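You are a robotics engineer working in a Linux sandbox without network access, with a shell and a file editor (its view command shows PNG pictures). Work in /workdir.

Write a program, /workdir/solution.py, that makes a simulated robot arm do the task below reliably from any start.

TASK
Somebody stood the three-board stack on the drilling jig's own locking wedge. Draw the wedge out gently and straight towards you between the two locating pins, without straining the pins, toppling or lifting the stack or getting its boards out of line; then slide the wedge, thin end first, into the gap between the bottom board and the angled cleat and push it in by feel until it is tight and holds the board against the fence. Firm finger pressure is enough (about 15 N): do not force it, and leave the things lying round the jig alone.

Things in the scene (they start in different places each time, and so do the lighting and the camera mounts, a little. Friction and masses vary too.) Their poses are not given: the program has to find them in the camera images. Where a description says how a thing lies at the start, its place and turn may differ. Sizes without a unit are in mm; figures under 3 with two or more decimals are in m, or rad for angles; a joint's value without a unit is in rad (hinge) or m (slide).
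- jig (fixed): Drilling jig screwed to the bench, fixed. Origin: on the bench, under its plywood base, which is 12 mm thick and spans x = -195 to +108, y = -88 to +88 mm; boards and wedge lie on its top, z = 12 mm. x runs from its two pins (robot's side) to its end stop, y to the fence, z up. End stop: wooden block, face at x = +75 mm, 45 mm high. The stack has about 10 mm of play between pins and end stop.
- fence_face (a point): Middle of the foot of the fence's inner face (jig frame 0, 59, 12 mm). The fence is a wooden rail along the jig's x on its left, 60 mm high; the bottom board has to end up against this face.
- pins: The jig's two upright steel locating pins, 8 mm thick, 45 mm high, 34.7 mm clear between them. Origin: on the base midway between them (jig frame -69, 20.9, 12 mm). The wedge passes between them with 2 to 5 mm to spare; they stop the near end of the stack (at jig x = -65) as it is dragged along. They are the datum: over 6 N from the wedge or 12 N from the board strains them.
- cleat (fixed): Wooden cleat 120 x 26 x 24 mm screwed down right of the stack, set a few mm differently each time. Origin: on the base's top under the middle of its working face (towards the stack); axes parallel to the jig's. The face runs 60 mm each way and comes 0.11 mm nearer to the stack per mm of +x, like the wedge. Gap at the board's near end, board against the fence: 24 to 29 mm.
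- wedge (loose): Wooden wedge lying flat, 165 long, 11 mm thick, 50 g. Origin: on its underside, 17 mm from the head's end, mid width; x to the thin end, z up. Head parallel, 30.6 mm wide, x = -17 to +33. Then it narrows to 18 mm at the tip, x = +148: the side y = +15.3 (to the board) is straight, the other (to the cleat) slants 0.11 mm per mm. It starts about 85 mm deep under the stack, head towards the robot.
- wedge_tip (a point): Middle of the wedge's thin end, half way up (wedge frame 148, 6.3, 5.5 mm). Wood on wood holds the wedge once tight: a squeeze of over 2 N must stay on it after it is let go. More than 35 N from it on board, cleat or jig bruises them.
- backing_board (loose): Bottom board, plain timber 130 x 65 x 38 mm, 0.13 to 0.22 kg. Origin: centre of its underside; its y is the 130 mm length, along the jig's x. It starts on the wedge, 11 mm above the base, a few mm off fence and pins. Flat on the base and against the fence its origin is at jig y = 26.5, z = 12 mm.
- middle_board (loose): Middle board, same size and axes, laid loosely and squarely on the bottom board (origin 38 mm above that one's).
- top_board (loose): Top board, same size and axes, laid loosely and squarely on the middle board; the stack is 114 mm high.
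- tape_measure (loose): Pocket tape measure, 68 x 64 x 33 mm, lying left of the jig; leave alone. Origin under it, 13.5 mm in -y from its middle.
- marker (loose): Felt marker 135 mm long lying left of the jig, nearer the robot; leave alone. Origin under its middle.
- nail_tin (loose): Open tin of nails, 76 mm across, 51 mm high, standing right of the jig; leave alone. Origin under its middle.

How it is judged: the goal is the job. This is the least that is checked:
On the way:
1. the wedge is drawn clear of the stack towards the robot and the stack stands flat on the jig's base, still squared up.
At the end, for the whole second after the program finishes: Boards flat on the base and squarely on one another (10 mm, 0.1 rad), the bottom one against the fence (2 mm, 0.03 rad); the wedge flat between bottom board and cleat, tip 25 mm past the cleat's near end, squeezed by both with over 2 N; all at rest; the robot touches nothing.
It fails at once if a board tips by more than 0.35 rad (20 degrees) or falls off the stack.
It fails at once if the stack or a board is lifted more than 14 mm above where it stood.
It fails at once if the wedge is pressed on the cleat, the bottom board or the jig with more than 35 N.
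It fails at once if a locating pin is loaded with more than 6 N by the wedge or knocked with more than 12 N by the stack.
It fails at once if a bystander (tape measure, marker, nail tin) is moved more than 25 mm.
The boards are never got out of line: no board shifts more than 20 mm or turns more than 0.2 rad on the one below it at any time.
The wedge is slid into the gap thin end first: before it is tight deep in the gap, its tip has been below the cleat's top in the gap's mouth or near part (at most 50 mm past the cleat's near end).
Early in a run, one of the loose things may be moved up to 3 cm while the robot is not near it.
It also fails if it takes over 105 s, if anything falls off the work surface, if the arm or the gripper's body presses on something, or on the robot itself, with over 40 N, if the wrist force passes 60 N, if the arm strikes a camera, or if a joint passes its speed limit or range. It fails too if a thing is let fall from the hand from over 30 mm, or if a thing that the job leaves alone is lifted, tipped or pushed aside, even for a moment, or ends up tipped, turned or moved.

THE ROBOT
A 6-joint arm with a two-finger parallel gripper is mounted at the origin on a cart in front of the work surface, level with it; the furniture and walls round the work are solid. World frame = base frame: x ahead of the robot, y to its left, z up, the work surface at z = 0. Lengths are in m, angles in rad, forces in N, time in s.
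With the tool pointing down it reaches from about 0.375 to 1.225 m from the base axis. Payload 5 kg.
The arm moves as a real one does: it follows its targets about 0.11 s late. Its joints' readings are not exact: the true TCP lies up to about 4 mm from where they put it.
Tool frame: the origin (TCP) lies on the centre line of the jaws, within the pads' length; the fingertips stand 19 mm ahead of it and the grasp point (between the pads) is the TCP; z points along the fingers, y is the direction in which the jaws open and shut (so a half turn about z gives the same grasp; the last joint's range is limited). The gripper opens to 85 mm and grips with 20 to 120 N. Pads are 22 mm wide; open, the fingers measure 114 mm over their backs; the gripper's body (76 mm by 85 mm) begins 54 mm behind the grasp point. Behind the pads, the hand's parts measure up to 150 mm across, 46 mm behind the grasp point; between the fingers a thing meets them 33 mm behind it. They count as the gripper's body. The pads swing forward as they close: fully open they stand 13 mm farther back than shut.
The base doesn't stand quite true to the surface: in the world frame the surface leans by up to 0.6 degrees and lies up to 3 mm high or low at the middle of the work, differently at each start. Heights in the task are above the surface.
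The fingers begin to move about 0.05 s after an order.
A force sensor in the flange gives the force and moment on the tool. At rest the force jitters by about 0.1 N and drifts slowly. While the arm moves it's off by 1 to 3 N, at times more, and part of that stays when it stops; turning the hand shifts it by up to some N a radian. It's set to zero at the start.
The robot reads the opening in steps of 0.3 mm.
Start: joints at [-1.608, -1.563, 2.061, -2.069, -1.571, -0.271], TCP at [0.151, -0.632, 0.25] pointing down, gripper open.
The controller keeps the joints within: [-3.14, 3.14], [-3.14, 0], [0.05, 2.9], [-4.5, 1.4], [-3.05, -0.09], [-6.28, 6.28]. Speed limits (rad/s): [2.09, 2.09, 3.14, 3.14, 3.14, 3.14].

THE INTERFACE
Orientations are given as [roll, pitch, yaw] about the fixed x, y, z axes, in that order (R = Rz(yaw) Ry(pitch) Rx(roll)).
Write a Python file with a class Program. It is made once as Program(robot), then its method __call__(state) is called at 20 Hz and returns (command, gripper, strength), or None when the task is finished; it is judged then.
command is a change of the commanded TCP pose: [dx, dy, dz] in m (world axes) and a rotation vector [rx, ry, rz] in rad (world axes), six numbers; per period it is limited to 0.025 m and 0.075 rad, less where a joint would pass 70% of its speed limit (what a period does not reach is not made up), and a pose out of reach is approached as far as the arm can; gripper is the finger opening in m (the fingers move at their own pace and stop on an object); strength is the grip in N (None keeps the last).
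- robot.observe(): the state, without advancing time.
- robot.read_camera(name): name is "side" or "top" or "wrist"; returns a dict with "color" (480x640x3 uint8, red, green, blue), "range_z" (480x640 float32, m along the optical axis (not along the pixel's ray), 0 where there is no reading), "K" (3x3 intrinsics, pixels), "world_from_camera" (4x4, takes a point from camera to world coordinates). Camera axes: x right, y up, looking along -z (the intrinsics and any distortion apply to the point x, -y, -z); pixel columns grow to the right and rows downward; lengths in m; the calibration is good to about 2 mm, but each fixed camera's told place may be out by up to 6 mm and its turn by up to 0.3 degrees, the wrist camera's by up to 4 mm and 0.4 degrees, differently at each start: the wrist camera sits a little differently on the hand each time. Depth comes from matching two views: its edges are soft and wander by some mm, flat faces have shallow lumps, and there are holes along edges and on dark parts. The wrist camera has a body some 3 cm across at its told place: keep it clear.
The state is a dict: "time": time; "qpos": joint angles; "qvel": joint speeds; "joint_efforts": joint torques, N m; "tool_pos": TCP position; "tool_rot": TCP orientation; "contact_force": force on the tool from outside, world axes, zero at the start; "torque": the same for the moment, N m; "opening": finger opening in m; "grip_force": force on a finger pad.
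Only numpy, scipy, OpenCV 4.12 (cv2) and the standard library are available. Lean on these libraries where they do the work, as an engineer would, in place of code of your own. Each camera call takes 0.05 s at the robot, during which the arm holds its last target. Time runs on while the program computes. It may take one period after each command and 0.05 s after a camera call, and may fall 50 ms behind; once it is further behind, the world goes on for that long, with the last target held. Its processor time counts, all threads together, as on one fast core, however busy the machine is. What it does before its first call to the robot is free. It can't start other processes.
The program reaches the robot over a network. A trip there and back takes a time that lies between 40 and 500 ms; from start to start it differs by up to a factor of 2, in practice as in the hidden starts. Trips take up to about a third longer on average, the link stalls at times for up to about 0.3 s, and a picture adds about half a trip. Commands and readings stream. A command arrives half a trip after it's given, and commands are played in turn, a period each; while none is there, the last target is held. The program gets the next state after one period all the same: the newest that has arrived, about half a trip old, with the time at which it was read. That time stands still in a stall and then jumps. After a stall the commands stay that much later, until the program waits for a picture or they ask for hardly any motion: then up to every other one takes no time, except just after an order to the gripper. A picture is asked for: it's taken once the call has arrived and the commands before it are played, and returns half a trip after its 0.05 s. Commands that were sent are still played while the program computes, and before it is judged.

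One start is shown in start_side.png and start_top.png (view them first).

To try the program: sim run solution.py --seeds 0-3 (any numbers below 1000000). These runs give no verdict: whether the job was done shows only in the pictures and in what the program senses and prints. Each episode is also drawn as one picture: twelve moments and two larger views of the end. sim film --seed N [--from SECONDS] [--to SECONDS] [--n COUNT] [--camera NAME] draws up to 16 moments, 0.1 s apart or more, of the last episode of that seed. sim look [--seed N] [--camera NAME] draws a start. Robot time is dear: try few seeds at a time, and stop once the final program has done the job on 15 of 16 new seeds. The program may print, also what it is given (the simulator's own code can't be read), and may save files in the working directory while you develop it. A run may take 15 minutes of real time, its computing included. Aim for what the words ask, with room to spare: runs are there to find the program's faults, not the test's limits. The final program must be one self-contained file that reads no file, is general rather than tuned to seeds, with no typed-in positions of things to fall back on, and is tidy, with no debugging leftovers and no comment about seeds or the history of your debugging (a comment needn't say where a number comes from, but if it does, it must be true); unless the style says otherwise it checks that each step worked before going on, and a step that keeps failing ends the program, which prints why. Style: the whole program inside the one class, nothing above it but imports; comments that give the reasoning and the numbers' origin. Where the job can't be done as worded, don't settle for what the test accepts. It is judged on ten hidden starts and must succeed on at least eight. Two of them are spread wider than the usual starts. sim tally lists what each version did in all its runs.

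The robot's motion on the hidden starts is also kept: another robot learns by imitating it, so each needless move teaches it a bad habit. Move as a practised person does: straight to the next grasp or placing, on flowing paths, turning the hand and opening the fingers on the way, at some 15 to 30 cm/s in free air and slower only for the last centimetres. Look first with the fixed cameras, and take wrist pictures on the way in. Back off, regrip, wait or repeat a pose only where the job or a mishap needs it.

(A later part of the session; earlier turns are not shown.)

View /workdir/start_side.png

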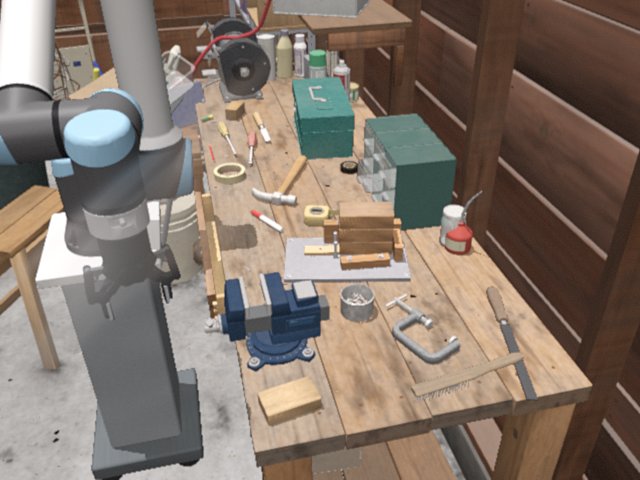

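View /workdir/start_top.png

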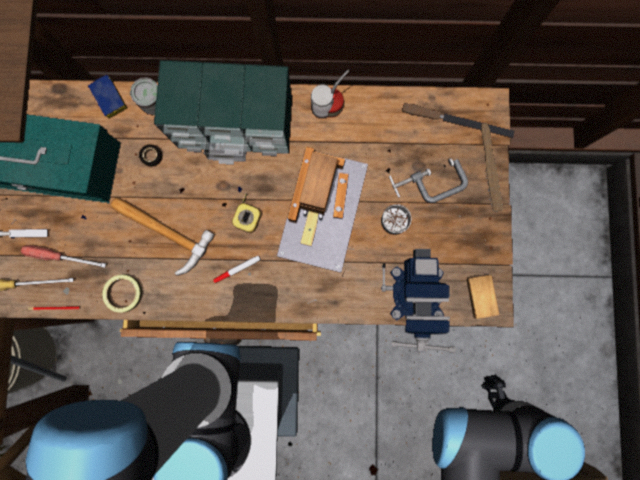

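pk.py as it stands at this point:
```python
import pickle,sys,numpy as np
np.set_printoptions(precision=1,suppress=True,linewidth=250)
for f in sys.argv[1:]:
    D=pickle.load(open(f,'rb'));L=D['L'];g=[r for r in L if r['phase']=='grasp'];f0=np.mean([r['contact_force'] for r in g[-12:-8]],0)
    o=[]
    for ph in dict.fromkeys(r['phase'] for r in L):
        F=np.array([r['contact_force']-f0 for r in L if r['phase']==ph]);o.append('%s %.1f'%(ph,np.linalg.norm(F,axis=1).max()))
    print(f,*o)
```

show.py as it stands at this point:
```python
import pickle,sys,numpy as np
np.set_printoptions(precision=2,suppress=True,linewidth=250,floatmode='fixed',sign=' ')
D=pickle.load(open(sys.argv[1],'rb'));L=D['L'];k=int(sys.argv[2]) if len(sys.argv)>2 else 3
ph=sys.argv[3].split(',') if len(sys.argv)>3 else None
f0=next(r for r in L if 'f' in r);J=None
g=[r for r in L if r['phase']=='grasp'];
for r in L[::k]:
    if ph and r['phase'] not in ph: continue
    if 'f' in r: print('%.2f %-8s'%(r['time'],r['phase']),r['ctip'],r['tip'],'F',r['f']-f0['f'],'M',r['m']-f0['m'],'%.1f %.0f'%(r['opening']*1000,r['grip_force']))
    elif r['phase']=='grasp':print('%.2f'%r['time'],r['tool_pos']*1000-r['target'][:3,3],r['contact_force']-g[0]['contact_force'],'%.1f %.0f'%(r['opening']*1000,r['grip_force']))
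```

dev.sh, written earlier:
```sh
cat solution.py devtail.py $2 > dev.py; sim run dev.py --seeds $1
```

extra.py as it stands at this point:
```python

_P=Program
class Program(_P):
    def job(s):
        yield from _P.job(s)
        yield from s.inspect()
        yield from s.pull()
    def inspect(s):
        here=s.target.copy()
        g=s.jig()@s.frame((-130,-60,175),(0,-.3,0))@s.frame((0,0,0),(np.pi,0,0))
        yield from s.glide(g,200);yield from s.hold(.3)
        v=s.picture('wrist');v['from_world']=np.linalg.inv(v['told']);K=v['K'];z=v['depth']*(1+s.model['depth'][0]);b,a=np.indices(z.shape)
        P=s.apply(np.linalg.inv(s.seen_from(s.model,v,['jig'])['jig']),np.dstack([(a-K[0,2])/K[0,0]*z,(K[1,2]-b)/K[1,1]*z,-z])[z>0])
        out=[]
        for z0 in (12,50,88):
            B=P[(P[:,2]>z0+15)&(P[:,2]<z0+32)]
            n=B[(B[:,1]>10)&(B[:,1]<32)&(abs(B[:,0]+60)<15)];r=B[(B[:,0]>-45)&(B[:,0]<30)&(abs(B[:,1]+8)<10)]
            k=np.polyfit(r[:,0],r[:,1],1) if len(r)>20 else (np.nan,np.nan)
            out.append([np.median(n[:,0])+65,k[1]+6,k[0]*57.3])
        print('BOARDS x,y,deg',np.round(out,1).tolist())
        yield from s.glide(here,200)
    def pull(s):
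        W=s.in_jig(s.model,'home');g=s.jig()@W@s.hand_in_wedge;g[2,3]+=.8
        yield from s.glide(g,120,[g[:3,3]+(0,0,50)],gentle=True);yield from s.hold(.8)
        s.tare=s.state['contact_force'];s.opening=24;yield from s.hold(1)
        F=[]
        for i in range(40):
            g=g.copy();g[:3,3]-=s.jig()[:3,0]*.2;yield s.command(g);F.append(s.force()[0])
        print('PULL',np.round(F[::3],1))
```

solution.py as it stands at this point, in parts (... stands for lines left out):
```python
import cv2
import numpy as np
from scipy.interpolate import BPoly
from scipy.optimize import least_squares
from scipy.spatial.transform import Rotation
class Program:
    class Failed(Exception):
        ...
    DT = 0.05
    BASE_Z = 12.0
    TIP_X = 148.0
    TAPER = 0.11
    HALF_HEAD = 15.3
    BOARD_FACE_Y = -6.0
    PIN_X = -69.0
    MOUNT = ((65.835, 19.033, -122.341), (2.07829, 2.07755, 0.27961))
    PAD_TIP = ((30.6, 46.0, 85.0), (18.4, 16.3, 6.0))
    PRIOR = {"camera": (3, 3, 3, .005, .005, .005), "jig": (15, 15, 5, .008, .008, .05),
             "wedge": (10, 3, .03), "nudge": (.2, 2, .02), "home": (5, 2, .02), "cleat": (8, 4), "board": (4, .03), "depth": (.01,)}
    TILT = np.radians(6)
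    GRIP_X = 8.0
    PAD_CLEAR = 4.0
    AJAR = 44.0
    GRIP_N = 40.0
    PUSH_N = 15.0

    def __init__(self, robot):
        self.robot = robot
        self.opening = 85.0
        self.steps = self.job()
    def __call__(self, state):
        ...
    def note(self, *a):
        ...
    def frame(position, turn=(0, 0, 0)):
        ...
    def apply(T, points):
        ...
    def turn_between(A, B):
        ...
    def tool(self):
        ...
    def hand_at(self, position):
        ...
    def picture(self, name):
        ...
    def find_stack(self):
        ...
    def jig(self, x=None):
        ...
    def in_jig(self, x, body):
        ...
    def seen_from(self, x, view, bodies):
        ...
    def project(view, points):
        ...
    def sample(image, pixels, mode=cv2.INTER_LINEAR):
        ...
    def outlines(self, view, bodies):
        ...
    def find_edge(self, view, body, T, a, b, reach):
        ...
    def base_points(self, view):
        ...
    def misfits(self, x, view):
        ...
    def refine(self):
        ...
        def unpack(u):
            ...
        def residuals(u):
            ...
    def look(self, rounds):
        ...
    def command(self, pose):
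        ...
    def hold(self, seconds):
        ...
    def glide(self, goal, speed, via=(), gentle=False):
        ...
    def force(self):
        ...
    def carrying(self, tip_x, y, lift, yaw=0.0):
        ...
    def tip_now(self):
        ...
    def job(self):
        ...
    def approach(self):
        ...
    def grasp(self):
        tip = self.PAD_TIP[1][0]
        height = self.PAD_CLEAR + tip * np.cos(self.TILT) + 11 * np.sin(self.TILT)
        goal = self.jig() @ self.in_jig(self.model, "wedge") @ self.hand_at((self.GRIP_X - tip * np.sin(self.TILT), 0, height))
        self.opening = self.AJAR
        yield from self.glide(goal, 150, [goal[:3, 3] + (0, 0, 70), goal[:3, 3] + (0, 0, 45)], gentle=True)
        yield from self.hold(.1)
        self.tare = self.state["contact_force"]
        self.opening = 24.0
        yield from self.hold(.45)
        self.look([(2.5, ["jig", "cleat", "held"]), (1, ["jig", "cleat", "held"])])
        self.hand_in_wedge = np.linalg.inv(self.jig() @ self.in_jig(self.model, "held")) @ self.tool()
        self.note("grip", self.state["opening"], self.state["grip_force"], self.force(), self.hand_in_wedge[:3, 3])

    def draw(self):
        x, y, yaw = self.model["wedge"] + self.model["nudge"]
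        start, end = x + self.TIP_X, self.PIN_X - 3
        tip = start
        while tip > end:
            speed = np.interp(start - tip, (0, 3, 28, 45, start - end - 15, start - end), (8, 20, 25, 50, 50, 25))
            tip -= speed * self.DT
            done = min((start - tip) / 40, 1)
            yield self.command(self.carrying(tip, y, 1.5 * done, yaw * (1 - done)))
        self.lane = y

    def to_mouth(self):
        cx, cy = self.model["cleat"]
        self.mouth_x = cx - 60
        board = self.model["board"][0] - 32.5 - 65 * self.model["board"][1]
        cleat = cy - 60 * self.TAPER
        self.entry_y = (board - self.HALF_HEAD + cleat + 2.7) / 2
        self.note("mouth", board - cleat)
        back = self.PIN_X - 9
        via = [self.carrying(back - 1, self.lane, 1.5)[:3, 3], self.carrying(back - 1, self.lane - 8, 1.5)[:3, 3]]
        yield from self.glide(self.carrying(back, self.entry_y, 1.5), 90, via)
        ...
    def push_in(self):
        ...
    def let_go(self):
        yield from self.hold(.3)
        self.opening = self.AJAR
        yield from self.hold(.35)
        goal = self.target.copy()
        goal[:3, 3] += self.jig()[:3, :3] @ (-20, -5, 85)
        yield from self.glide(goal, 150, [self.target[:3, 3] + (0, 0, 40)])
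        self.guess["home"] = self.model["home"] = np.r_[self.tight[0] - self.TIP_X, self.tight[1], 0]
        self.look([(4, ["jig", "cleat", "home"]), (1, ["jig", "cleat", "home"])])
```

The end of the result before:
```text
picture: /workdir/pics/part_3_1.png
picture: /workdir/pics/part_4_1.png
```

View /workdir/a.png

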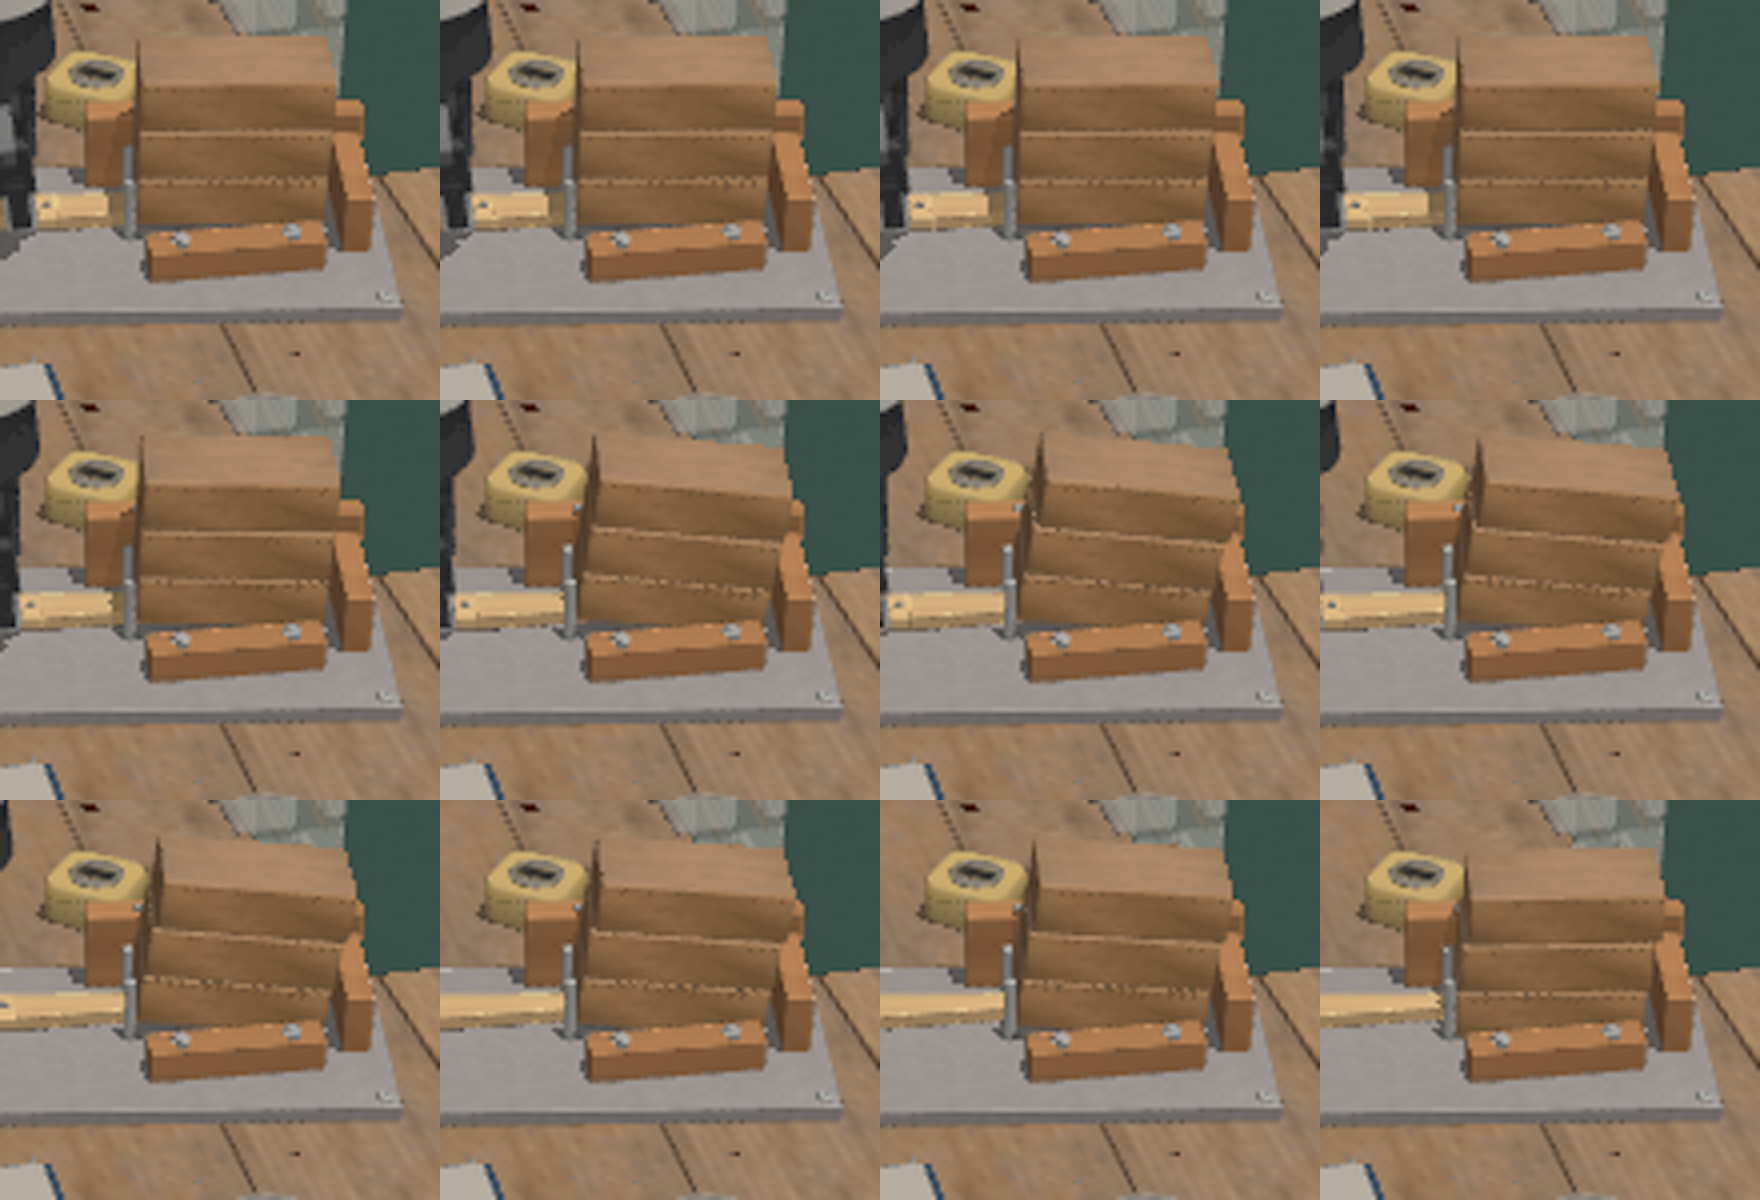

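```bash
cd /workdir; python3 - <<'E'
s=open('solution.py').read()
s=s.replace('''        self.opening = 24.0
        yield from self.hold(.45)
''','''        for self.opening in (38, 34, 32, 31, 30, 29, 28, 26, 24):
            yield np.zeros(6)
        yield from self.hold(.1)
''').replace("GRIP_N = 40.0","GRIP_N = 30.0").replace("AJAR = 44.0","AJAR = 42.0")
open('solution.py','w').write(s)
base='''
_P=Program
class Program(_P):
    def note(s,*a):
        if a[0] in ('grip','moved','tight'): _P.note(s,*a)
    def job(s):
        yield from _P.job(s)
        yield from s.inspect()
'''
e=open('extra.py').read();base+=e[e.index('    def inspect'):e.index('    def pull')]
open('insp.py','w').write(base)
d='''    def draw(self):
        x, y, yaw = self.model["wedge"] + self.model["nudge"]
        start, end = x + self.TIP_X, self.PIN_X - 3
        tip = start;done_=False
        while tip > end:
            speed = min(np.interp(start - tip, (0, 3),(8,99)),np.interp(-tip,%s))
            tip -= speed * self.DT
            done = min((start - tip) / 30, 1)
            yield self.command(self.carrying(tip, y, 1.5 * done, yaw * (1 - done)))
            if %s and tip<-4 and not done_:
                done_=True
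                for k in range(3):
                    tip+=.4;yield self.command(self.carrying(tip, y, 1.5 * done, yaw * (1 - done)))
                yield from self.hold(.3)
        self.lane = y
'''
open('A.py','w').write(base+d%("(0,8,26,34,57,72),(20,6,6,50,50,25)",False))
open('B.py','w').write(base+d%("(-4,4,12,57,72),(20,8,50,50,25)",True))
E
sh dev.sh 1,3 A.py; python3 pk.py d/r_654_226.pkl d/r_526_212.pkl; python3 show.py d/r_654_226.pkl 4 draw | cut -c1-110;  sh dev.sh 1,3 B.py;python3 show.py d/r_654_226.pkl 2 draw | cut -c1-110
```

```text
seed 1: ran (22.83 s, 0.75 s of it while the program computed)
  peaks (forces smoothed over 0.04 s; joint_speed as a share of its limit): {'wrist_N': 37.8, 'joint_speed': 0.25}
  printed:
    5.53 grip 0.029648 29.03875172138214 [-3.864  0.783  7.917] [ 5.807 -0.132 23.122]
    12.83 moved [  2.829   0.859 -10.871] -0.03220800905493751 0.02515686382333394
    17.27 tight 14.870238525870592 -4.982962162942844
    BOARDS x,y,deg [[0.6, -0.4, -0.1], [3.5, -1.0, -0.0], [8.1, -0.6, 0.7]]
    d/r_654_226.pkl max elbow 2.587317829147527
seed 3: ran (23.76 s, 0.68 s of it while the program computed)
  peaks (forces smoothed over 0.04 s; joint_speed as a share of its limit): {'wrist_N': 26.9, 'joint_speed': 0.23}
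  printed:
    5.52 grip 0.029648 28.617390990257263 [-6.546  1.169 12.833] [ 5.831  0.102 23.477]
    13.05 moved [  3.01  -1.22 -11.52] -0.011883457799866493 0.017856664836916565
    17.75 tight 15.098594460759134 -4.632018185840284
    BOARDS x,y,deg [[1.1, -0.1, 0.4], [2.7, -0.8, -0.2], [5.2, -2.0, -0.3]]
    d/r_526_212.pkl max elbow 2.83007597857975
seed 1 drawn, picture: /workdir/pics/film_17_1.png
seed 3 drawn, picture: /workdir/pics/film_17_3.png
2 run
d/r_654_226.pkl approach 8.8 grasp 16.9 draw 8.9 to_mouth 1.9 push_in 12.8 let_go 38.3 inspect 4.1 job 1.5
d/r_526_212.pkl approach 3.7 grasp 9.7 draw 16.7 to_mouth 2.4 push_in 14.4 let_go 27.3 inspect 2.9 job 1.9
5.69 draw     [ 19.69  19.15  12.00] [ 21.09  19.09  12.00] F [ 0.44 -0.38  0.04] M [ 0.03 -0.07  0.01] 29.6 2
5.88 draw     [ 15.70  19.34  12.00] [ 20.95  19.00  12.11] F [ 6.96 -1.17 -7.78] M [-0.21 -1.67  0.00] 29.6 3
6.08 draw     [ 11.70  19.52  12.00] [ 17.82  19.19  12.24] F [10.12 -0.79 -8.87] M [-0.06 -2.30  0.11] 29.6 3
6.28 draw     [  7.70  19.71  12.00] [ 14.10  19.32  12.40] F [ 10.04  -0.71 -10.02] M [-0.13 -2.44  0.03] 29.
6.48 draw     [  3.70  19.89  12.00] [ 10.12  19.49  12.43] F [10.66 -0.77 -9.89] M [-0.13 -2.45  0.03] 29.6 3
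6.68 draw     [-0.30 20.08 12.00] [  6.14  19.66  12.44] F [10.22 -1.19 -9.56] M [-0.14 -2.51  0.03] 29.6 30
6.89 draw     [-3.71 20.23 12.00] [  1.99  19.85  12.46] F [10.58 -1.09 -9.39] M [-0.13 -2.50  0.04] 29.6 30
7.08 draw     [-6.08 20.34 12.00] [-1.62 20.02 12.48] F [10.58 -0.90 -8.59] M [-0.13 -2.51  0.03] 29.6 30
7.29 draw     [-7.72 20.42 12.00] [-4.55 20.15 12.47] F [10.66 -1.37 -9.00] M [-0.12 -2.53  0.03] 29.6 30
7.49 draw     [-8.94 20.47 12.00] [-6.48 20.23 12.49] F [10.48 -0.90 -8.90] M [-0.12 -2.55  0.03] 29.6 30
7.68 draw     [-10.14  20.47  12.00] [-7.74 20.29 12.50] F [10.73 -1.28 -8.59] M [-0.12 -2.54  0.04] 29.6 30
7.89 draw     [-11.34  20.47  12.00] [-8.99 20.32 12.51] F [10.83 -0.79 -8.80] M [-0.10 -2.55  0.05] 29.6 30
8.09 draw     [-12.54  20.47  12.00] [-10.19  20.32  12.50] F [10.70 -0.77 -8.29] M [-0.09 -2.55  0.05] 29.6 3
8.29 draw     [-13.74  20.47  12.00] [-11.40  20.33  12.48] F [10.22 -0.49 -8.21] M [-0.10 -2.53  0.05] 29.6 3
8.49 draw     [-14.94  20.47  12.00] [-12.65  20.32  12.44] F [ 9.32 -0.52 -8.73] M [-0.13 -2.09  0.04] 29.6 3
8.68 draw     [-16.14  20.47  12.00] [-14.11  20.43  12.18] F [ 6.73 -0.73 -8.43] M [-0.14 -1.55  0.05] 29.6 3
8.89 draw     [-17.34  20.47  12.00] [-15.38  20.42  12.15] F [ 6.70 -1.21 -8.28] M [-0.14 -1.48  0.05] 29.6 3
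9.09 draw     [-18.54  20.47  12.00] [-16.63  20.44  12.12] F [ 6.26 -0.92 -8.49] M [-0.14 -1.40  0.05] 29.6 3
9.29 draw     [-19.74  20.47  12.00] [-17.84  20.44  12.11] F [ 5.68 -0.11 -8.27] M [-0.14 -1.32  0.06] 29.6 3
9.48 draw     [-20.94  20.47  12.00] [-18.99  20.45  12.11] F [ 6.16 -0.53 -8.20] M [-0.14 -1.35  0.05] 29.6 3
9.68 draw     [-22.14  20.47  12.00] [-20.20  20.44  12.10] F [ 6.12 -0.72 -8.29] M [-0.15 -1.32  0.06] 29.6 3
9.88 draw     [-23.34  20.47  12.00] [-21.40  20.45  12.10] F [ 5.90 -0.88 -8.11] M [-0.15 -1.28  0.05] 29.6 3
10.09 draw     [-24.54  20.47  12.00] [-22.65  20.45  12.09] F [ 6.27 -0.65 -8.26] M [-0.14 -1.31  0.05] 29.6 
10.28 draw     [-25.74  20.47  12.00] [-23.81  20.44  12.09] F [ 6.71 -1.01 -8.44] M [-0.14 -1.33  0.05] 29.6 
10.48 draw     [-27.26  20.47  12.00] [-25.01  20.46  12.08] F [ 6.21 -0.79 -7.92] M [-0.15 -1.28  0.05] 29.6 
10.69 draw     [-31.13  20.47  12.00] [-26.32  20.45  12.09] F [ 6.18 -1.04 -8.41] M [-0.15 -1.28  0.06] 29.6 
10.89 draw     [-40.02  20.47  12.00] [-28.86  20.44  12.11] F [ 6.30 -0.43 -8.50] M [-0.15 -1.32  0.05] 29.6 
11.09 draw     [-50.02  20.47  12.00] [-35.38  20.44  12.08] F [ 5.74 -1.51 -8.22] M [-0.14 -1.30  0.05] 29.6 
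11.29 draw     [-59.97  20.47  12.00] [-45.13  20.45  12.07] F [ 6.09 -0.70 -8.26] M [-0.14 -1.25  0.05] 29.6 
11.49 draw     [-67.92  20.47  12.00] [-55.14  20.45  12.06] F [ 6.12 -1.05 -8.91] M [-0.15 -1.24  0.06] 29.6 
seed 1: ran (20.18 s, 0.5 s of it while the program computed)
  peaks (forces smoothed over 0.04 s; joint_speed as a share of its limit): {'wrist_N': 33.59, 'joint_speed': 0.25}
  printed:
    5.42 grip 0.029648 29.04160737991333 [-4.185  0.775  7.258] [ 5.753 -0.172 23.173]
    10.47 moved [  3.637   0.323 -10.78 ] -0.025973271654208707 0.024813365868159628
    14.72 tight 15.269486342031186 -5.750105086304458
    BOARDS x,y,deg [[0.9, -0.3, -0.2], [4.0, -1.1, -0.2], [9.3, -0.6, 0.5]]
    d/r_654_226.pkl max elbow 2.588141572074677
seed 3: ran (21.26 s, 0.59 s of it while the program computed)
  peaks (forces smoothed over 0.04 s; joint_speed as a share of its limit): {'wrist_N': 26.37, 'joint_speed': 0.23}
  printed:
    5.52 grip 0.029648 28.617390990257263 [-6.546  1.169 12.833] [ 5.831  0.102 23.477]
    10.74 moved [  3.457  -0.253 -11.042] -0.017054377672755583 0.011749426110491994
    15.39 tight 14.436902033036553 -4.670680708749163
    BOARDS x,y,deg [[1.2, -0.2, 0.4], [2.7, -0.6, -0.1], [6.0, -1.7, -0.3]]
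    d/r_526_212.pkl max elbow 2.8300554704669376
seed 1 drawn, picture: /workdir/pics/film_19_1.png
seed 3 drawn, picture: /workdir/pics/film_19_3.png
2 run
5.62 draw     [ 19.69  18.94  12.00] [ 21.08  18.87  11.99] F [ 0.25  0.09 -0.06] M [ 0.02 -0.05  0.01] 29.6 2
5.72 draw     [ 17.69  19.05  12.00] [ 21.08  18.87  12.00] F [ 0.32  0.08 -0.10] M [ 0.03 -0.08  0.01] 29.6 2
5.83 draw     [ 15.69  19.15  12.00] [ 20.83  18.78  12.16] F [ 7.11 -0.83 -7.58] M [-0.16 -1.63  0.01] 29.6 3
5.92 draw     [ 13.69  19.26  12.00] [ 19.36  18.89  12.16] F [ 6.09 -0.33 -8.97] M [-0.16 -1.53  0.03] 29.6 3
6.03 draw     [ 11.69  19.37  12.00] [ 17.66  19.00  12.25] F [ 9.56 -0.47 -9.63] M [-0.08 -2.36  0.05] 29.6 3
6.12 draw     [  9.69  19.47  12.00] [ 16.20  19.03  12.41] F [10.23 -0.12 -9.59] M [-0.13 -2.46  0.02] 29.6 3
6.22 draw     [  7.69  19.58  12.00] [ 14.11  19.14  12.43] F [10.10  0.04 -9.42] M [-0.15 -2.46  0.01] 29.6 3
6.33 draw     [  5.70  19.69  12.00] [ 12.12  19.23  12.42] F [10.06 -0.56 -9.96] M [-0.15 -2.46  0.00] 29.6 3
6.41 draw     [  3.70  19.79  12.00] [ 10.46  19.33  12.43] F [10.16 -0.45 -9.14] M [-0.15 -2.48  0.01] 29.6 3
6.53 draw     [  1.81  19.89  12.00] [  8.13  19.45  12.44] F [11.10 -0.95 -9.46] M [-0.15 -2.49  0.01] 29.6 3
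6.62 draw     [  0.21  19.98  12.00] [  6.14  19.55  12.45] F [10.76  0.02 -9.27] M [-0.14 -2.48  0.01] 29.6 3
6.72 draw     [-1.17 20.05 12.00] [  4.17  19.66  12.45] F [10.53 -1.11 -8.63] M [-0.13 -2.49  0.01] 29.6 30
6.83 draw     [-2.35 20.12 12.00] [  2.33  19.75  12.45] F [10.37 -0.29 -9.21] M [-0.13 -2.50  0.01] 29.6 30
6.92 draw     [-3.36 20.17 12.00] [  0.74  19.84  12.46] F [10.32 -0.17 -9.24] M [-0.13 -2.53  0.01] 29.6 30
7.03 draw     [-4.22 20.22 12.00] [-0.62 19.90 12.48] F [10.50 -0.47 -8.92] M [-0.14 -2.54  0.01] 29.6 30
7.12 draw     [-3.42 20.22 12.00] [-1.71 19.96 12.48] F [ 9.99 -0.23 -8.74] M [-0.13 -2.54  0.01] 29.6 30
7.22 draw     [-3.02 20.22 12.00] [-2.80 20.01 12.48] F [10.76 -0.94 -9.32] M [-0.13 -2.55  0.01] 29.6 30
7.33 draw     [-3.02 20.22 12.00] [-3.29 20.08 12.47] F [10.08 -0.81 -8.87] M [-0.15 -2.37 -0.01] 29.6 30
7.41 draw     [-3.02 20.22 12.00] [-3.17 20.17 12.24] F [ 5.31 -1.39 -8.03] M [-0.23 -1.10 -0.02] 29.6 30
7.53 draw     [-3.49 20.18 12.00] [-3.14 20.21 11.95] F [ 3.29 -1.12 -8.22] M [-0.30 -0.67 -0.04] 29.6 30
7.62 draw     [-4.34 20.22 12.00] [-3.14 20.22 11.90] F [ 3.58 -0.81 -7.96] M [-0.30 -0.66 -0.05] 29.6 30
7.72 draw     [-5.44 20.28 12.00] [-3.16 20.18 11.92] F [ 4.49 -1.10 -8.16] M [-0.26 -0.90 -0.02] 29.6 30
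7.82 draw     [-7.20 20.38 12.00] [-3.27 20.10 12.23] F [ 9.78 -0.63 -7.85] M [-0.11 -2.47  0.02] 29.6 30
7.92 draw     [-10.01  20.47  12.00] [-3.88 20.07 12.47] F [10.31 -0.89 -8.76] M [-0.11 -2.55  0.01] 29.6 30
8.03 draw     [-14.49  20.47  12.00] [-5.04 20.12 12.50] F [10.32 -0.09 -8.84] M [-0.12 -2.57  0.01] 29.6 30
8.12 draw     [-19.49  20.47  12.00] [-6.91 20.20 12.50] F [11.44 -0.40 -8.72] M [-0.12 -2.58  0.01] 29.6 30
8.22 draw     [-24.49  20.47  12.00] [-9.85 20.28 12.54] F [10.46 -0.36 -8.76] M [-0.09 -2.58  0.02] 29.6 30
8.32 draw     [-29.49  20.47  12.00] [-14.30  20.32  12.46] F [10.07 -0.11 -8.70] M [-0.09 -2.49  0.03] 29.6 3
8.41 draw     [-34.49  20.47  12.00] [-18.36  20.31  12.45] F [ 9.99 -0.26 -8.29] M [-0.11 -2.26  0.02] 29.6 3
8.53 draw     [-39.49  20.47  12.00] [-24.54  20.41  12.13] F [ 5.80 -0.45 -8.75] M [-0.14 -1.31  0.03] 29.6 3
8.62 draw     [-44.49  20.47  12.00] [-29.58  20.43  12.10] F [ 6.40 -0.09 -8.38] M [-0.15 -1.30  0.02] 29.6 3
8.72 draw     [-49.49  20.47  12.00] [-34.59  20.43  12.09] F [ 6.19 -0.45 -8.69] M [-0.15 -1.28  0.03] 29.6 3
8.82 draw     [-54.49  20.47  12.00] [-39.18  20.44  12.08] F [ 6.02 -1.26 -8.08] M [-0.15 -1.27  0.03] 29.6 3
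8.92 draw     [-59.49  20.47  12.00] [-44.18  20.44  12.08] F [ 4.78 -0.49 -8.72] M [-0.15 -1.26  0.03] 29.6 3
9.02 draw     [-63.88  20.47  12.00] [-49.19  20.43  12.08] F [ 5.96 -1.03 -9.05] M [-0.15 -1.25  0.03] 29.6 3
9.12 draw     [-67.57  20.47  12.00] [-54.60  20.43  12.08] F [ 5.30 -0.49 -7.98] M [-0.15 -1.25  0.02] 29.6 3
9.22 draw     [-70.68  20.47  12.00] [-59.50  20.45  12.06] F [ 6.55 -0.11 -8.01] M [-0.15 -1.22  0.03] 29.6 3
```

```bash
cd /workdir; python3 show.py d/r_654_226.pkl 1 let_go | sed -n 8,20p| cut -c1-130; python3 show.py d/r_654_226.pkl 1 grasp | tail -14
python3 - <<'E'
s=open('solution.py').read()
s=s.replace('''        self.opening = self.AJAR
        yield from self.hold(.35)
''','''        for self.opening in (26, 28, 29, 30, 31, 32, 34, 38, 42):
            yield np.zeros(6)
''')
open('solution.py','w').write(s)
d='''    def draw(self):
        x, y, yaw = self.model["wedge"] + self.model["nudge"]
        start, end = x + self.TIP_X, self.PIN_X - 3
        tip = start
        while tip > end:
            speed = min(np.interp(start - tip, (0, 3),(8,99)),np.interp(-tip,(-5,0,18,30,57,72),(20,15,15,50,50,25)))
            tip -= speed * self.DT
            done = min((start - tip) / 30, 1)
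            yield self.command(self.carrying(tip, y, 1.5 * done+np.interp(-tip,(-12,10,20,60),(0,%d,%d,0)), yaw * (1 - done)))
        self.lane = y
'''
open('C.py','w').write(open('insp.py').read()+d%(15,15))
E
sh dev.sh 1,3 C.py; python3 pk.py d/r_654_226.pkl d/r_526_212.pkl; python3 show.py d/r_654_226.pkl 3 draw | cut -c1-130;python3 show.py d/r_654_226.pkl 1 let_go | sed -n 8,24p| cut -c1-130
```

```text
15.08 let_go   [ 14.84 -21.53  12.00] [ 13.14 -21.47  10.82] F [-24.38  -3.56  10.06] M [-0.93  6.45 -0.22] 29.6 32
15.13 let_go   [ 14.84 -21.53  12.00] [ 13.13 -21.46  10.82] F [-24.25  -3.18  10.08] M [-0.92  6.44 -0.21] 29.6 32
15.18 let_go   [ 14.84 -21.53  12.00] [ 13.14 -21.46  10.83] F [-24.29  -3.31   9.80] M [-0.91  6.43 -0.22] 29.6 32
15.23 let_go   [ 14.84 -21.53  12.00] [ 13.15 -21.45  10.83] F [-8.41 -4.24 -9.86] M [-1.22  1.84 -0.14] 30.2 15
15.28 let_go   [ 14.84 -21.53  12.00] [ 14.23 -21.44  11.60] F [ 4.02 -0.55 -8.05] M [-0.19 -1.02  0.03] 36.7 0
15.33 let_go   [ 14.84 -21.53  12.00] [ 14.71 -21.54  11.95] F [ 4.01 -0.72 -8.14] M [-0.16 -0.98  0.03] 41.6 0
15.38 let_go   [ 14.83 -21.54  12.88] [ 14.81 -21.55  12.01] F [ 4.09 -0.84 -8.03] M [-0.17 -0.97  0.02] 41.9 0
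15.43 let_go   [ 14.77 -21.55  15.37] [ 14.84 -21.54  12.01] F [ 4.09 -0.65 -7.58] M [-0.16 -0.96  0.03] 41.9 0
15.48 let_go   [ 14.62 -21.60  19.26] [ 14.83 -21.52  12.00] F [ 3.98 -0.64 -8.04] M [-0.16 -0.96  0.03] 41.9 0
15.53 let_go   [ 14.28 -21.69  24.32] [ 14.84 -21.53  12.00] F [ 3.95 -0.56 -8.20] M [-0.16 -0.96  0.03] 41.9 0
15.53 let_go   [ 13.69 -21.84  30.33] [ 14.84 -21.53  12.00] F [ 3.95 -0.56 -8.20] M [-0.16 -0.96  0.03] 41.9 0
15.63 let_go   [ 12.79 -22.07  37.06] [ 14.74 -21.51  12.48] F [ 3.81 -0.87 -9.00] M [-0.16 -0.95  0.02] 41.9 0
15.68 let_go   [ 11.56 -22.38  44.28] [ 14.71 -21.51  13.43] F [ 3.61 -0.51 -7.98] M [-0.15 -0.96  0.03] 41.9 0
4.47 [-0.13  0.03  8.24] [-0.32  1.03 -0.62] 41.9 0
4.51 [-0.12  0.04  5.67] [-0.32  1.00 -0.13] 41.9 0
4.58 [-0.12  0.06  2.69] [ 0.49  0.83  0.23] 41.9 0
4.62 [-0.12  0.07  1.49] [-0.26  0.73  0.02] 41.9 0
4.67 [-0.09  0.05  0.56] [-0.51  0.28 -0.26] 41.9 0
4.72 [-0.08  0.04  0.24] [-0.48  0.95 -0.02] 41.9 0
4.77 [-0.05  0.04  0.07] [-0.42  1.43  0.01] 41.9 0
4.82 [-0.03  0.01  0.01] [-0.33  1.35  0.06] 41.9 0
4.88 [-0.01  0.01 -0.01] [-0.45  1.14  0.41] 37.5 0
4.92 [ 0.00  0.01  0.00] [-0.50  0.99  0.24] 33.7 0
4.96 [-0.00 -0.00  0.00] [-1.01  0.54  0.48] 32.1 0
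5.02 [ 0.00 -0.02  0.01] [-0.74  0.59  0.47] 31.0 0
5.07 [ 0.01 -0.05  0.06] [-3.20  1.47  5.24] 30.2 12
5.12 [ 0.03 -0.06  0.14] [-4.55  2.39  8.37] 29.6 29
seed 1: ran (20.42 s, 0.65 s of it while the program computed)
  peaks (forces smoothed over 0.04 s; joint_speed as a share of its limit): {'wrist_N': 36.18, 'joint_speed': 0.25}
  printed:
    5.53 grip 0.029648 29.03875172138214 [-3.864  0.783  7.917] [ 5.807 -0.132 23.122]
    10.50 moved [  1.38    0.604 -10.938] 0.003068070142113133 0.013347744031073415
    14.82 tight 14.60741394979434 -4.959759605641697
    BOARDS x,y,deg [[0.7, -0.2, -0.1], [2.9, -1.1, -0.0], [6.1, -0.6, 0.3]]
    d/r_654_226.pkl max elbow 2.5872701301281116
seed 3: ran (21.37 s, 0.59 s of it while the program computed)
  peaks (forces smoothed over 0.04 s; joint_speed as a share of its limit): {'wrist_N': 24.2, 'joint_speed': 0.23}
  printed:
    5.58 grip 0.029648 28.605276346206665 [-6.946  0.713 11.929] [ 5.791  0.103 23.494]
    10.74 moved [  1.593  -0.225 -10.991] -0.024783303638685306 0.005843696385996885
    15.35 tight 15.004713439484549 -5.075591929538483
    BOARDS x,y,deg [[1.1, -0.1, 0.2], [2.4, -0.6, 0.3], [3.8, -1.8, -0.4]]
    d/r_526_212.pkl max elbow 2.8300361273856365
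seed 1 drawn, picture: /workdir/pics/film_21_1.png
seed 3 drawn, picture: /workdir/pics/film_21_3.png
2 run
d/r_654_226.pkl approach 8.8 grasp 16.9 draw 8.9 to_mouth 1.5 push_in 12.5 let_go 36.8 inspect 3.7 job 1.4
d/r_526_212.pkl approach 3.7 grasp 10.3 draw 18.4 to_mouth 1.9 push_in 14.2 let_go 24.6 inspect 2.9 job 0.6
5.74 draw     [ 18.70  19.20  12.00] [ 21.10  19.09  12.01] F [ 0.28 -0.06 -0.17] M [ 0.01 -0.06  0.02] 29.6 29
5.88 draw     [ 15.70  19.34  12.00] [ 20.95  19.00  12.11] F [ 6.96 -1.17 -7.78] M [-0.21 -1.67  0.00] 29.6 30
6.04 draw     [ 12.70  19.47  12.00] [ 18.47  19.17  12.14] F [ 6.86 -1.16 -8.31] M [-0.15 -1.52  0.05] 29.6 30
6.19 draw     [  9.70  19.61  12.00] [ 15.91  19.23  12.40] F [10.09 -0.38 -9.80] M [-0.13 -2.43  0.04] 29.6 30
6.34 draw     [  6.70  19.75  12.00] [ 12.87  19.39  12.34] F [  9.22  -0.64 -10.14] M [-0.14 -2.41  0.03] 29.6 30
6.48 draw     [  3.71  19.89  12.00] [ 10.05  19.56  12.33] F [ 10.53  -0.74 -10.26] M [-0.11 -2.43  0.04] 29.6 30
6.64 draw     [  1.05  20.01  12.00] [  6.94  19.63  12.39] F [10.06 -0.97 -9.70] M [-0.13 -2.43  0.05] 29.6 30
6.79 draw     [-1.27 20.12 12.00] [  4.00  19.77  12.40] F [ 10.17  -0.75 -10.34] M [-0.13 -2.43  0.03] 29.6 30
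6.94 draw     [-3.52 20.23 12.00] [  1.37  19.88  12.40] F [10.06 -0.20 -9.75] M [-0.12 -2.44  0.03] 29.6 30
7.08 draw     [-5.77 20.33 12.00] [-0.83 20.00 12.40] F [ 9.99 -0.93 -9.25] M [-0.12 -2.44  0.03] 29.6 30
7.24 draw     [-8.02 20.43 12.00] [-3.23 20.12 12.38] F [ 10.00  -1.10 -10.39] M [-0.12 -2.44  0.03] 29.6 30
7.39 draw     [-10.27  20.47  12.00] [-5.49 20.22 12.37] F [ 9.65 -1.47 -9.76] M [-0.12 -2.41  0.03] 29.6 30
7.54 draw     [-12.52  20.47  12.00] [-7.96 20.37 12.19] F [ 6.57 -1.09 -9.26] M [-0.14 -1.68  0.04] 29.6 30
7.68 draw     [-14.77  20.47  12.00] [-10.02  20.34  12.17] F [ 7.16 -1.60 -8.89] M [-0.15 -1.57  0.05] 29.6 30
7.83 draw     [-17.02  20.47  12.00] [-12.29  20.43  12.13] F [ 6.44 -0.74 -8.77] M [-0.14 -1.58  0.05] 29.6 30
7.99 draw     [-19.34  20.47  12.00] [-14.70  20.44  12.10] F [ 7.09 -0.69 -8.25] M [-0.13 -1.58  0.05] 29.6 30
8.14 draw     [-22.62  20.47  12.00] [-16.95  20.45  12.09] F [ 6.97 -0.63 -8.59] M [-0.13 -1.57  0.05] 29.6 30
8.29 draw     [-27.54  20.47  12.00] [-19.34  20.46  12.12] F [ 6.24 -0.61 -8.37] M [-0.12 -1.57  0.05] 29.6 30
8.43 draw     [-34.63  20.47  12.00] [-22.25  20.43  12.14] F [ 6.74 -1.02 -8.95] M [-0.13 -1.55  0.05] 29.6 30
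8.59 draw     [-42.13  20.47  12.00] [-27.73  20.41  12.14] F [ 6.48 -0.34 -9.11] M [-0.13 -1.51  0.05] 29.6 30
8.73 draw     [-49.63  20.47  12.00] [-34.32  20.42  12.09] F [ 7.07 -0.88 -9.31] M [-0.13 -1.43  0.05] 29.6 30
8.89 draw     [-57.13  20.47  12.00] [-42.22  20.42  12.07] F [ 6.07 -1.67 -9.05] M [-0.14 -1.37  0.05] 29.6 30
9.03 draw     [-63.99  20.47  12.00] [-49.32  20.44  12.05] F [ 6.52 -1.40 -8.96] M [-0.15 -1.31  0.06] 29.6 30
9.18 draw     [-69.28  20.47  12.00] [-56.84  20.44  12.03] F [ 6.00 -0.59 -8.15] M [-0.15 -1.23  0.05] 29.6 30
15.18 let_go   [ 14.95 -21.47  12.00] [ 13.20 -21.45  10.82] F [-26.35  -4.20  11.84] M [-1.14  6.94 -0.16] 29.6 32
15.22 let_go   [ 14.95 -21.47  12.00] [ 13.20 -21.47  10.81] F [-26.28  -4.17  11.72] M [-1.13  6.93 -0.15] 29.6 32
15.28 let_go   [ 14.95 -21.47  12.00] [ 13.20 -21.47  10.82] F [-26.64  -4.09  11.51] M [-1.12  6.92 -0.15] 29.6 32
15.32 let_go   [ 14.95 -21.47  12.00] [ 13.19 -21.45  10.81] F [-26.04  -4.16  11.67] M [-1.11  6.91 -0.15] 29.6 32
15.37 let_go   [ 14.95 -21.47  12.00] [ 13.20 -21.46  10.82] F [-26.18  -4.38  11.85] M [-1.10  6.91 -0.16] 29.6 32
15.43 let_go   [ 14.95 -21.47  12.00] [ 13.20 -21.46  10.82] F [-25.83  -4.19  11.63] M [-1.09  6.89 -0.14] 29.6 32
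15.47 let_go   [ 14.95 -21.47  12.00] [ 13.20 -21.45  10.81] F [-22.45  -4.86   4.44] M [-1.30  5.91 -0.18] 29.9 27
15.53 let_go   [ 14.95 -21.47  12.00] [ 13.52 -21.42  10.93] F [ -1.32  -4.75 -10.47] M [-1.40  0.44 -0.14] 30.5 8
15.53 let_go   [ 14.94 -21.48  12.88] [ 13.63 -21.41  10.99] F [  0.86  -3.46 -10.66] M [-1.03 -0.25 -0.08] 30.7 2
15.62 let_go   [ 14.88 -21.49  15.37] [ 14.84 -21.49  11.94] F [ 3.99 -1.01 -8.35] M [-0.16 -0.98  0.04] 32.6 0
15.67 let_go   [ 14.72 -21.53  19.26] [ 14.91 -21.49  11.99] F [ 3.62 -1.08 -8.29] M [-0.15 -0.96  0.05] 34.0 0
15.72 let_go   [ 14.37 -21.62  24.32] [ 14.94 -21.48  12.00] F [ 3.97 -1.21 -8.09] M [-0.15 -0.96  0.05] 37.8 0
15.78 let_go   [ 13.78 -21.77  30.33] [ 14.94 -21.47  12.04] F [ 3.94 -0.81 -8.69] M [-0.16 -0.96  0.05] 41.6 0
15.82 let_go   [ 12.88 -22.00  37.06] [ 14.88 -21.45  12.25] F [ 3.98 -0.99 -9.23] M [-0.16 -0.95  0.05] 41.9 0
15.86 let_go   [ 11.64 -22.31  44.28] [ 14.82 -21.44  13.04] F [ 3.33 -0.97 -8.93] M [-0.15 -0.95  0.05] 41.9 0
15.93 let_go   [ 10.08 -22.70  51.76] [ 14.64 -21.49  15.97] F [ 4.26 -0.47 -9.19] M [-0.15 -0.95  0.05] 41.9 0
15.97 let_go   [  8.23 -23.16  59.29] [ 14.44 -21.54  19.65] F [ 4.59 -1.39 -8.79] M [-0.15 -0.96  0.05] 41.9 0
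```

```bash
cd /workdir; cat > pp.py <<'E'
import pickle,sys,numpy as np
np.set_printoptions(precision=1,suppress=True,linewidth=250,floatmode='fixed',sign=' ')
for f in sys.argv[2:]:
    D=pickle.load(open(f,'rb'));L=[r for r in D['L'] if r['phase'] in('push_in','let_go','job','feel_home') and 'f' in r];h=[n[1] for n in D['notes'] if n[0]=='home'] 
    cx,cy=D['model']['cleat'];h=cx+(-24-cy)/.11
    f0=np.mean([r['f'] for r in L[:8]],0);m0=L[3]['m'];print(f,h)
    L=[r for r in L if r['tip'][0]>h-22 and r['grip_force']>10]
    for r in L[::int(sys.argv[1])]: print('%.2f %s cmd %.2f at %.2f y %.2f/%.2f z %.2f'%(r['time'],r['phase'][:4],r['ctip'][0]-h,r['tip'][0]-h,r['ctip'][1],r['tip'][1],r['tip'][2]),r['f']-f0,'Mz %.2f'%(r['m']-m0)[2])
E
python3 pp.py 2 d/r_654_226.pkl d/r_526_212.pkl; python3 pp.py 3 d/r_573_211.pkl | head -32
```

```text
d/r_654_226.pkl 17.60967053819978
13.28 push cmd -13.60 at -20.55 y -22.14/-22.58 z 12.00 [-0.1 -0.2 -0.1] Mz -0.02
13.38 push cmd -12.40 at -17.55 y -22.07/-22.39 z 11.98 [-0.4 -0.2  0.1] Mz -0.05
13.46 push cmd -11.86 at -15.65 y -22.04/-22.29 z 11.98 [-0.3 -1.2  0.2] Mz -0.10
13.57 push cmd -11.23 at -13.67 y -22.00/-22.19 z 11.98 [-0.9 -1.5  0.1] Mz -0.14
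13.67 push cmd -10.43 at -12.57 y -21.95/-22.14 z 11.97 [-0.2 -1.4  0.0] Mz -0.17
13.77 push cmd -9.63 at -11.92 y -21.90/-22.11 z 11.97 [-0.9 -1.6 -0.2] Mz -0.19
13.88 push cmd -8.83 at -11.22 y -21.85/-22.10 z 11.97 [-0.9 -2.2 -0.0] Mz -0.19
13.97 push cmd -8.03 at -10.45 y -21.80/-22.07 z 11.96 [-0.9 -2.3  0.0] Mz -0.21
14.07 push cmd -7.23 at -9.69 y -21.75/-22.00 z 11.93 [-1.8 -1.6  0.1] Mz -0.22
14.17 push cmd -6.43 at -9.01 y -21.70/-21.92 z 11.89 [-1.8 -1.8  0.5] Mz -0.22
14.28 push cmd -5.63 at -8.18 y -21.65/-21.84 z 11.85 [-2.4 -1.4  0.1] Mz -0.20
14.38 push cmd -4.83 at -7.39 y -21.61/-21.76 z 11.83 [-2.8 -1.3  0.4] Mz -0.18
14.47 push cmd -4.03 at -6.61 y -21.56/-21.70 z 11.82 [-3.0 -0.9 -0.3] Mz -0.16
14.57 push cmd -3.23 at -5.89 y -21.51/-21.62 z 11.80 [-3.4 -1.2 -0.0] Mz -0.16
14.68 push cmd -2.66 at -5.18 y -21.47/-21.55 z 11.66 [-6.0 -1.2  0.1] Mz -0.21
14.78 push cmd -2.66 at -4.82 y -21.47/-21.49 z 11.30 [-11.8  -3.4   1.5] Mz -0.25
14.87 let_ cmd -2.66 at -4.52 y -21.47/-21.46 z 10.96 [-22.7  -4.3  10.8] Mz -0.26
14.97 let_ cmd -2.66 at -4.43 y -21.47/-21.47 z 10.83 [-29.1  -4.1  19.5] Mz -0.25
15.07 let_ cmd -2.66 at -4.42 y -21.47/-21.45 z 10.81 [-30.6  -3.8  19.8] Mz -0.23
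15.18 let_ cmd -2.66 at -4.41 y -21.47/-21.45 z 10.82 [-30.6  -4.0  19.9] Mz -0.24
15.28 let_ cmd -2.66 at -4.41 y -21.47/-21.47 z 10.82 [-30.9  -3.9  19.6] Mz -0.23
15.37 let_ cmd -2.66 at -4.41 y -21.47/-21.46 z 10.82 [-30.4  -4.2  19.9] Mz -0.24
15.47 let_ cmd -2.66 at -4.41 y -21.47/-21.45 z 10.81 [-26.7  -4.7  12.5] Mz -0.26
d/r_526_212.pkl 15.642557878281382
13.45 push cmd -12.22 at -20.71 y -22.23/-22.90 z 11.94 [-1.8 -1.8  0.5] Mz -0.11
13.55 push cmd -11.16 at -17.53 y -22.15/-22.63 z 11.88 [-3.3 -1.4  0.1] Mz -0.09
13.65 push cmd -11.02 at -15.22 y -22.14/-22.39 z 11.80 [-2.7 -0.6  0.2] Mz -0.08
13.75 push cmd -10.75 at -13.47 y -22.12/-22.23 z 11.76 [-3.6 -1.6  1.2] Mz -0.05
13.85 push cmd -9.95 at -12.18 y -22.07/-22.13 z 11.74 [-3.5 -1.6  0.7] Mz -0.03
13.95 push cmd -9.15 at -11.51 y -22.01/-22.08 z 11.74 [-3.7 -0.7  0.7] Mz -0.03
14.03 push cmd -8.65 at -11.34 y -21.98/-22.05 z 11.73 [-4.1 -1.1  0.9] Mz -0.03
14.14 push cmd -8.10 at -10.79 y -21.94/-22.01 z 11.72 [-4.0 -0.9  0.7] Mz -0.02
14.25 push cmd -7.30 at -9.97 y -21.88/-21.95 z 11.72 [-3.9 -0.5  0.5] Mz -0.00
14.35 push cmd -6.52 at -9.28 y -21.83/-21.89 z 11.72 [-3.3 -1.0  0.6] Mz 0.01
14.45 push cmd -6.10 at -8.79 y -21.80/-21.85 z 11.70 [-4.0 -0.6  0.3] Mz 0.00
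14.55 push cmd -5.47 at -8.12 y -21.75/-21.79 z 11.70 [-4.0 -0.8  0.5] Mz 0.02
14.65 push cmd -4.77 at -7.37 y -21.70/-21.73 z 11.69 [-3.8 -0.9  0.5] Mz 0.03
14.74 push cmd -4.20 at -6.83 y -21.66/-21.70 z 11.70 [-4.6 -0.3  0.5] Mz 0.04
14.84 push cmd -3.68 at -6.31 y -21.63/-21.65 z 11.68 [-4.6 -1.1  0.1] Mz 0.04
14.95 push cmd -2.92 at -5.59 y -21.57/-21.60 z 11.68 [-4.2 -0.3  0.6] Mz 0.05
15.05 push cmd -2.52 at -5.02 y -21.54/-21.58 z 11.61 [-6.0 -2.8  0.5] Mz 0.03
15.14 push cmd -2.23 at -4.59 y -21.52/-21.57 z 11.54 [-7.6 -3.1  0.9] Mz 0.02
15.24 push cmd -2.18 at -4.24 y -21.52/-21.55 z 11.32 [-11.9  -5.3   1.7] Mz -0.03
15.35 let_ cmd -2.18 at -3.97 y -21.52/-21.51 z 11.08 [-14.8  -6.9   1.3] Mz -0.07
15.45 let_ cmd -2.18 at -3.78 y -21.52/-21.50 z 10.89 [-19.0  -8.1   4.8] Mz -0.09
15.54 let_ cmd -2.18 at -3.70 y -21.52/-21.51 z 10.85 [-20.9  -8.0   8.4] Mz -0.07
15.65 let_ cmd -2.18 at -3.69 y -21.52/-21.50 z 10.84 [-21.7  -7.6   9.4] Mz -0.07
15.75 let_ cmd -2.18 at -3.68 y -21.52/-21.50 z 10.83 [-21.7  -7.7   9.4] Mz -0.06
15.85 let_ cmd -2.18 at -3.68 y -21.52/-21.50 z 10.84 [-21.9  -7.5   9.5] Mz -0.06
15.95 let_ cmd -2.18 at -3.67 y -21.52/-21.48 z 10.84 [-21.7  -7.4   9.4] Mz -0.06
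16.04 let_ cmd -2.18 at -3.67 y -21.52/-21.48 z 10.85 [-21.8  -7.6   9.6] Mz -0.07
d/r_573_211.pkl -0.70326912193332
5.03 job cmd 21.61 at 22.01 y 19.91/19.89 z 12.00 [-5.4 -0.2  6.3] Mz -0.00
5.52 job cmd 19.86 at 21.99 y 19.98/19.89 z 12.02 [-3.5 -0.5  4.1] Mz 0.00
5.67 job cmd 17.03 at 21.35 y 20.09/19.90 z 12.29 [ 5.0  0.7 -5.7] Mz 0.06
5.82 job cmd 13.94 at 19.32 y 20.22/19.99 z 12.27 [ 5.1  0.9 -6.3] Mz 0.08
5.97 job cmd 10.76 at 16.41 y 20.35/20.10 z 12.25 [ 8.0  0.6 -6.7] Mz 0.10
6.10 job cmd 7.48 at 14.25 y 20.49/20.18 z 12.74 [10.5  1.5 -7.9] Mz 0.08
6.27 job cmd 4.10 at 10.73 y 20.63/20.32 z 12.77 [10.9 -0.0 -8.2] Mz 0.06
6.42 job cmd 0.62 at 7.44 y 20.77/20.45 z 12.79 [10.3  0.6 -8.3] Mz 0.05
6.57 job cmd -2.97 at 4.05 y 20.92/20.59 z 12.81 [10.7 -0.2 -8.0] Mz 0.05
6.71 job cmd -6.66 at 0.76 y 21.07/20.73 z 12.83 [10.9  1.0 -7.4] Mz 0.07
6.86 job cmd -10.86 at -2.83 y 21.25/20.88 z 12.85 [10.9  0.5 -7.2] Mz 0.06
7.01 job cmd -16.04 at -6.61 y 21.46/21.03 z 12.87 [11.1  0.3 -6.8] Mz 0.05
7.16 job cmd -22.46 at -10.84 y 21.54/21.20 z 12.87 [10.8  1.5 -5.9] Mz 0.06
7.31 job cmd -29.93 at -16.21 y 21.54/21.41 z 12.88 [10.9  1.0 -6.7] Mz 0.07
11.77 job cmd -14.12 at -21.64 y -22.40/-23.06 z 11.83 [-0.9 -1.2 -5.6] Mz -0.02
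11.92 job cmd -12.51 at -17.53 y -22.27/-22.65 z 11.67 [-1.5  0.1 -5.2] Mz 0.01
12.08 job cmd -12.11 at -14.60 y -22.24/-22.38 z 11.61 [-2.4 -0.0 -5.5] Mz 0.03
12.22 job cmd -10.91 at -13.20 y -22.14/-22.26 z 11.61 [-3.2  0.3 -5.4] Mz 0.05
12.38 job cmd -9.71 at -12.21 y -22.04/-22.16 z 11.60 [-3.2  0.4 -5.9] Mz 0.06
12.53 job cmd -8.51 at -11.09 y -21.95/-22.06 z 11.59 [-3.3  0.5 -5.5] Mz 0.07
12.68 job cmd -7.38 at -9.91 y -21.86/-21.95 z 11.53 [-3.5  0.2 -5.6] Mz 0.08
12.82 job cmd -6.26 at -8.85 y -21.76/-21.88 z 11.50 [-3.7  0.2 -5.4] Mz 0.08
12.97 job cmd -5.12 at -7.73 y -21.67/-21.78 z 11.48 [-3.6 -0.0 -5.2] Mz 0.09
13.13 job cmd -4.27 at -6.70 y -21.60/-21.68 z 11.35 [-5.5 -0.2 -4.6] Mz 0.07
13.28 job cmd -3.27 at -5.67 y -21.52/-21.57 z 11.31 [-5.6 -0.5 -5.2] Mz 0.08
13.43 job cmd -2.54 at -4.89 y -21.46/-21.49 z 11.29 [-6.4 -0.0 -4.8] Mz 0.09
13.57 job cmd -2.25 at -4.31 y -21.44/-21.44 z 11.02 [-9.6 -1.9 -4.9] Mz 0.06
13.72 job cmd -2.14 at -3.98 y -21.43/-21.43 z 10.83 [-13.3  -3.1  -1.5] Mz 0.04
13.88 job cmd -2.14 at -3.81 y -21.43/-21.43 z 10.76 [-18.5  -3.7   6.6] Mz 0.03
14.03 job cmd -2.14 at -3.79 y -21.43/-21.42 z 10.76 [-19.9  -3.8   7.7] Mz 0.02
14.18 job cmd -2.14 at -3.79 y -21.43/-21.42 z 10.76 [-20.1  -3.7   7.5] Mz 0.03
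```

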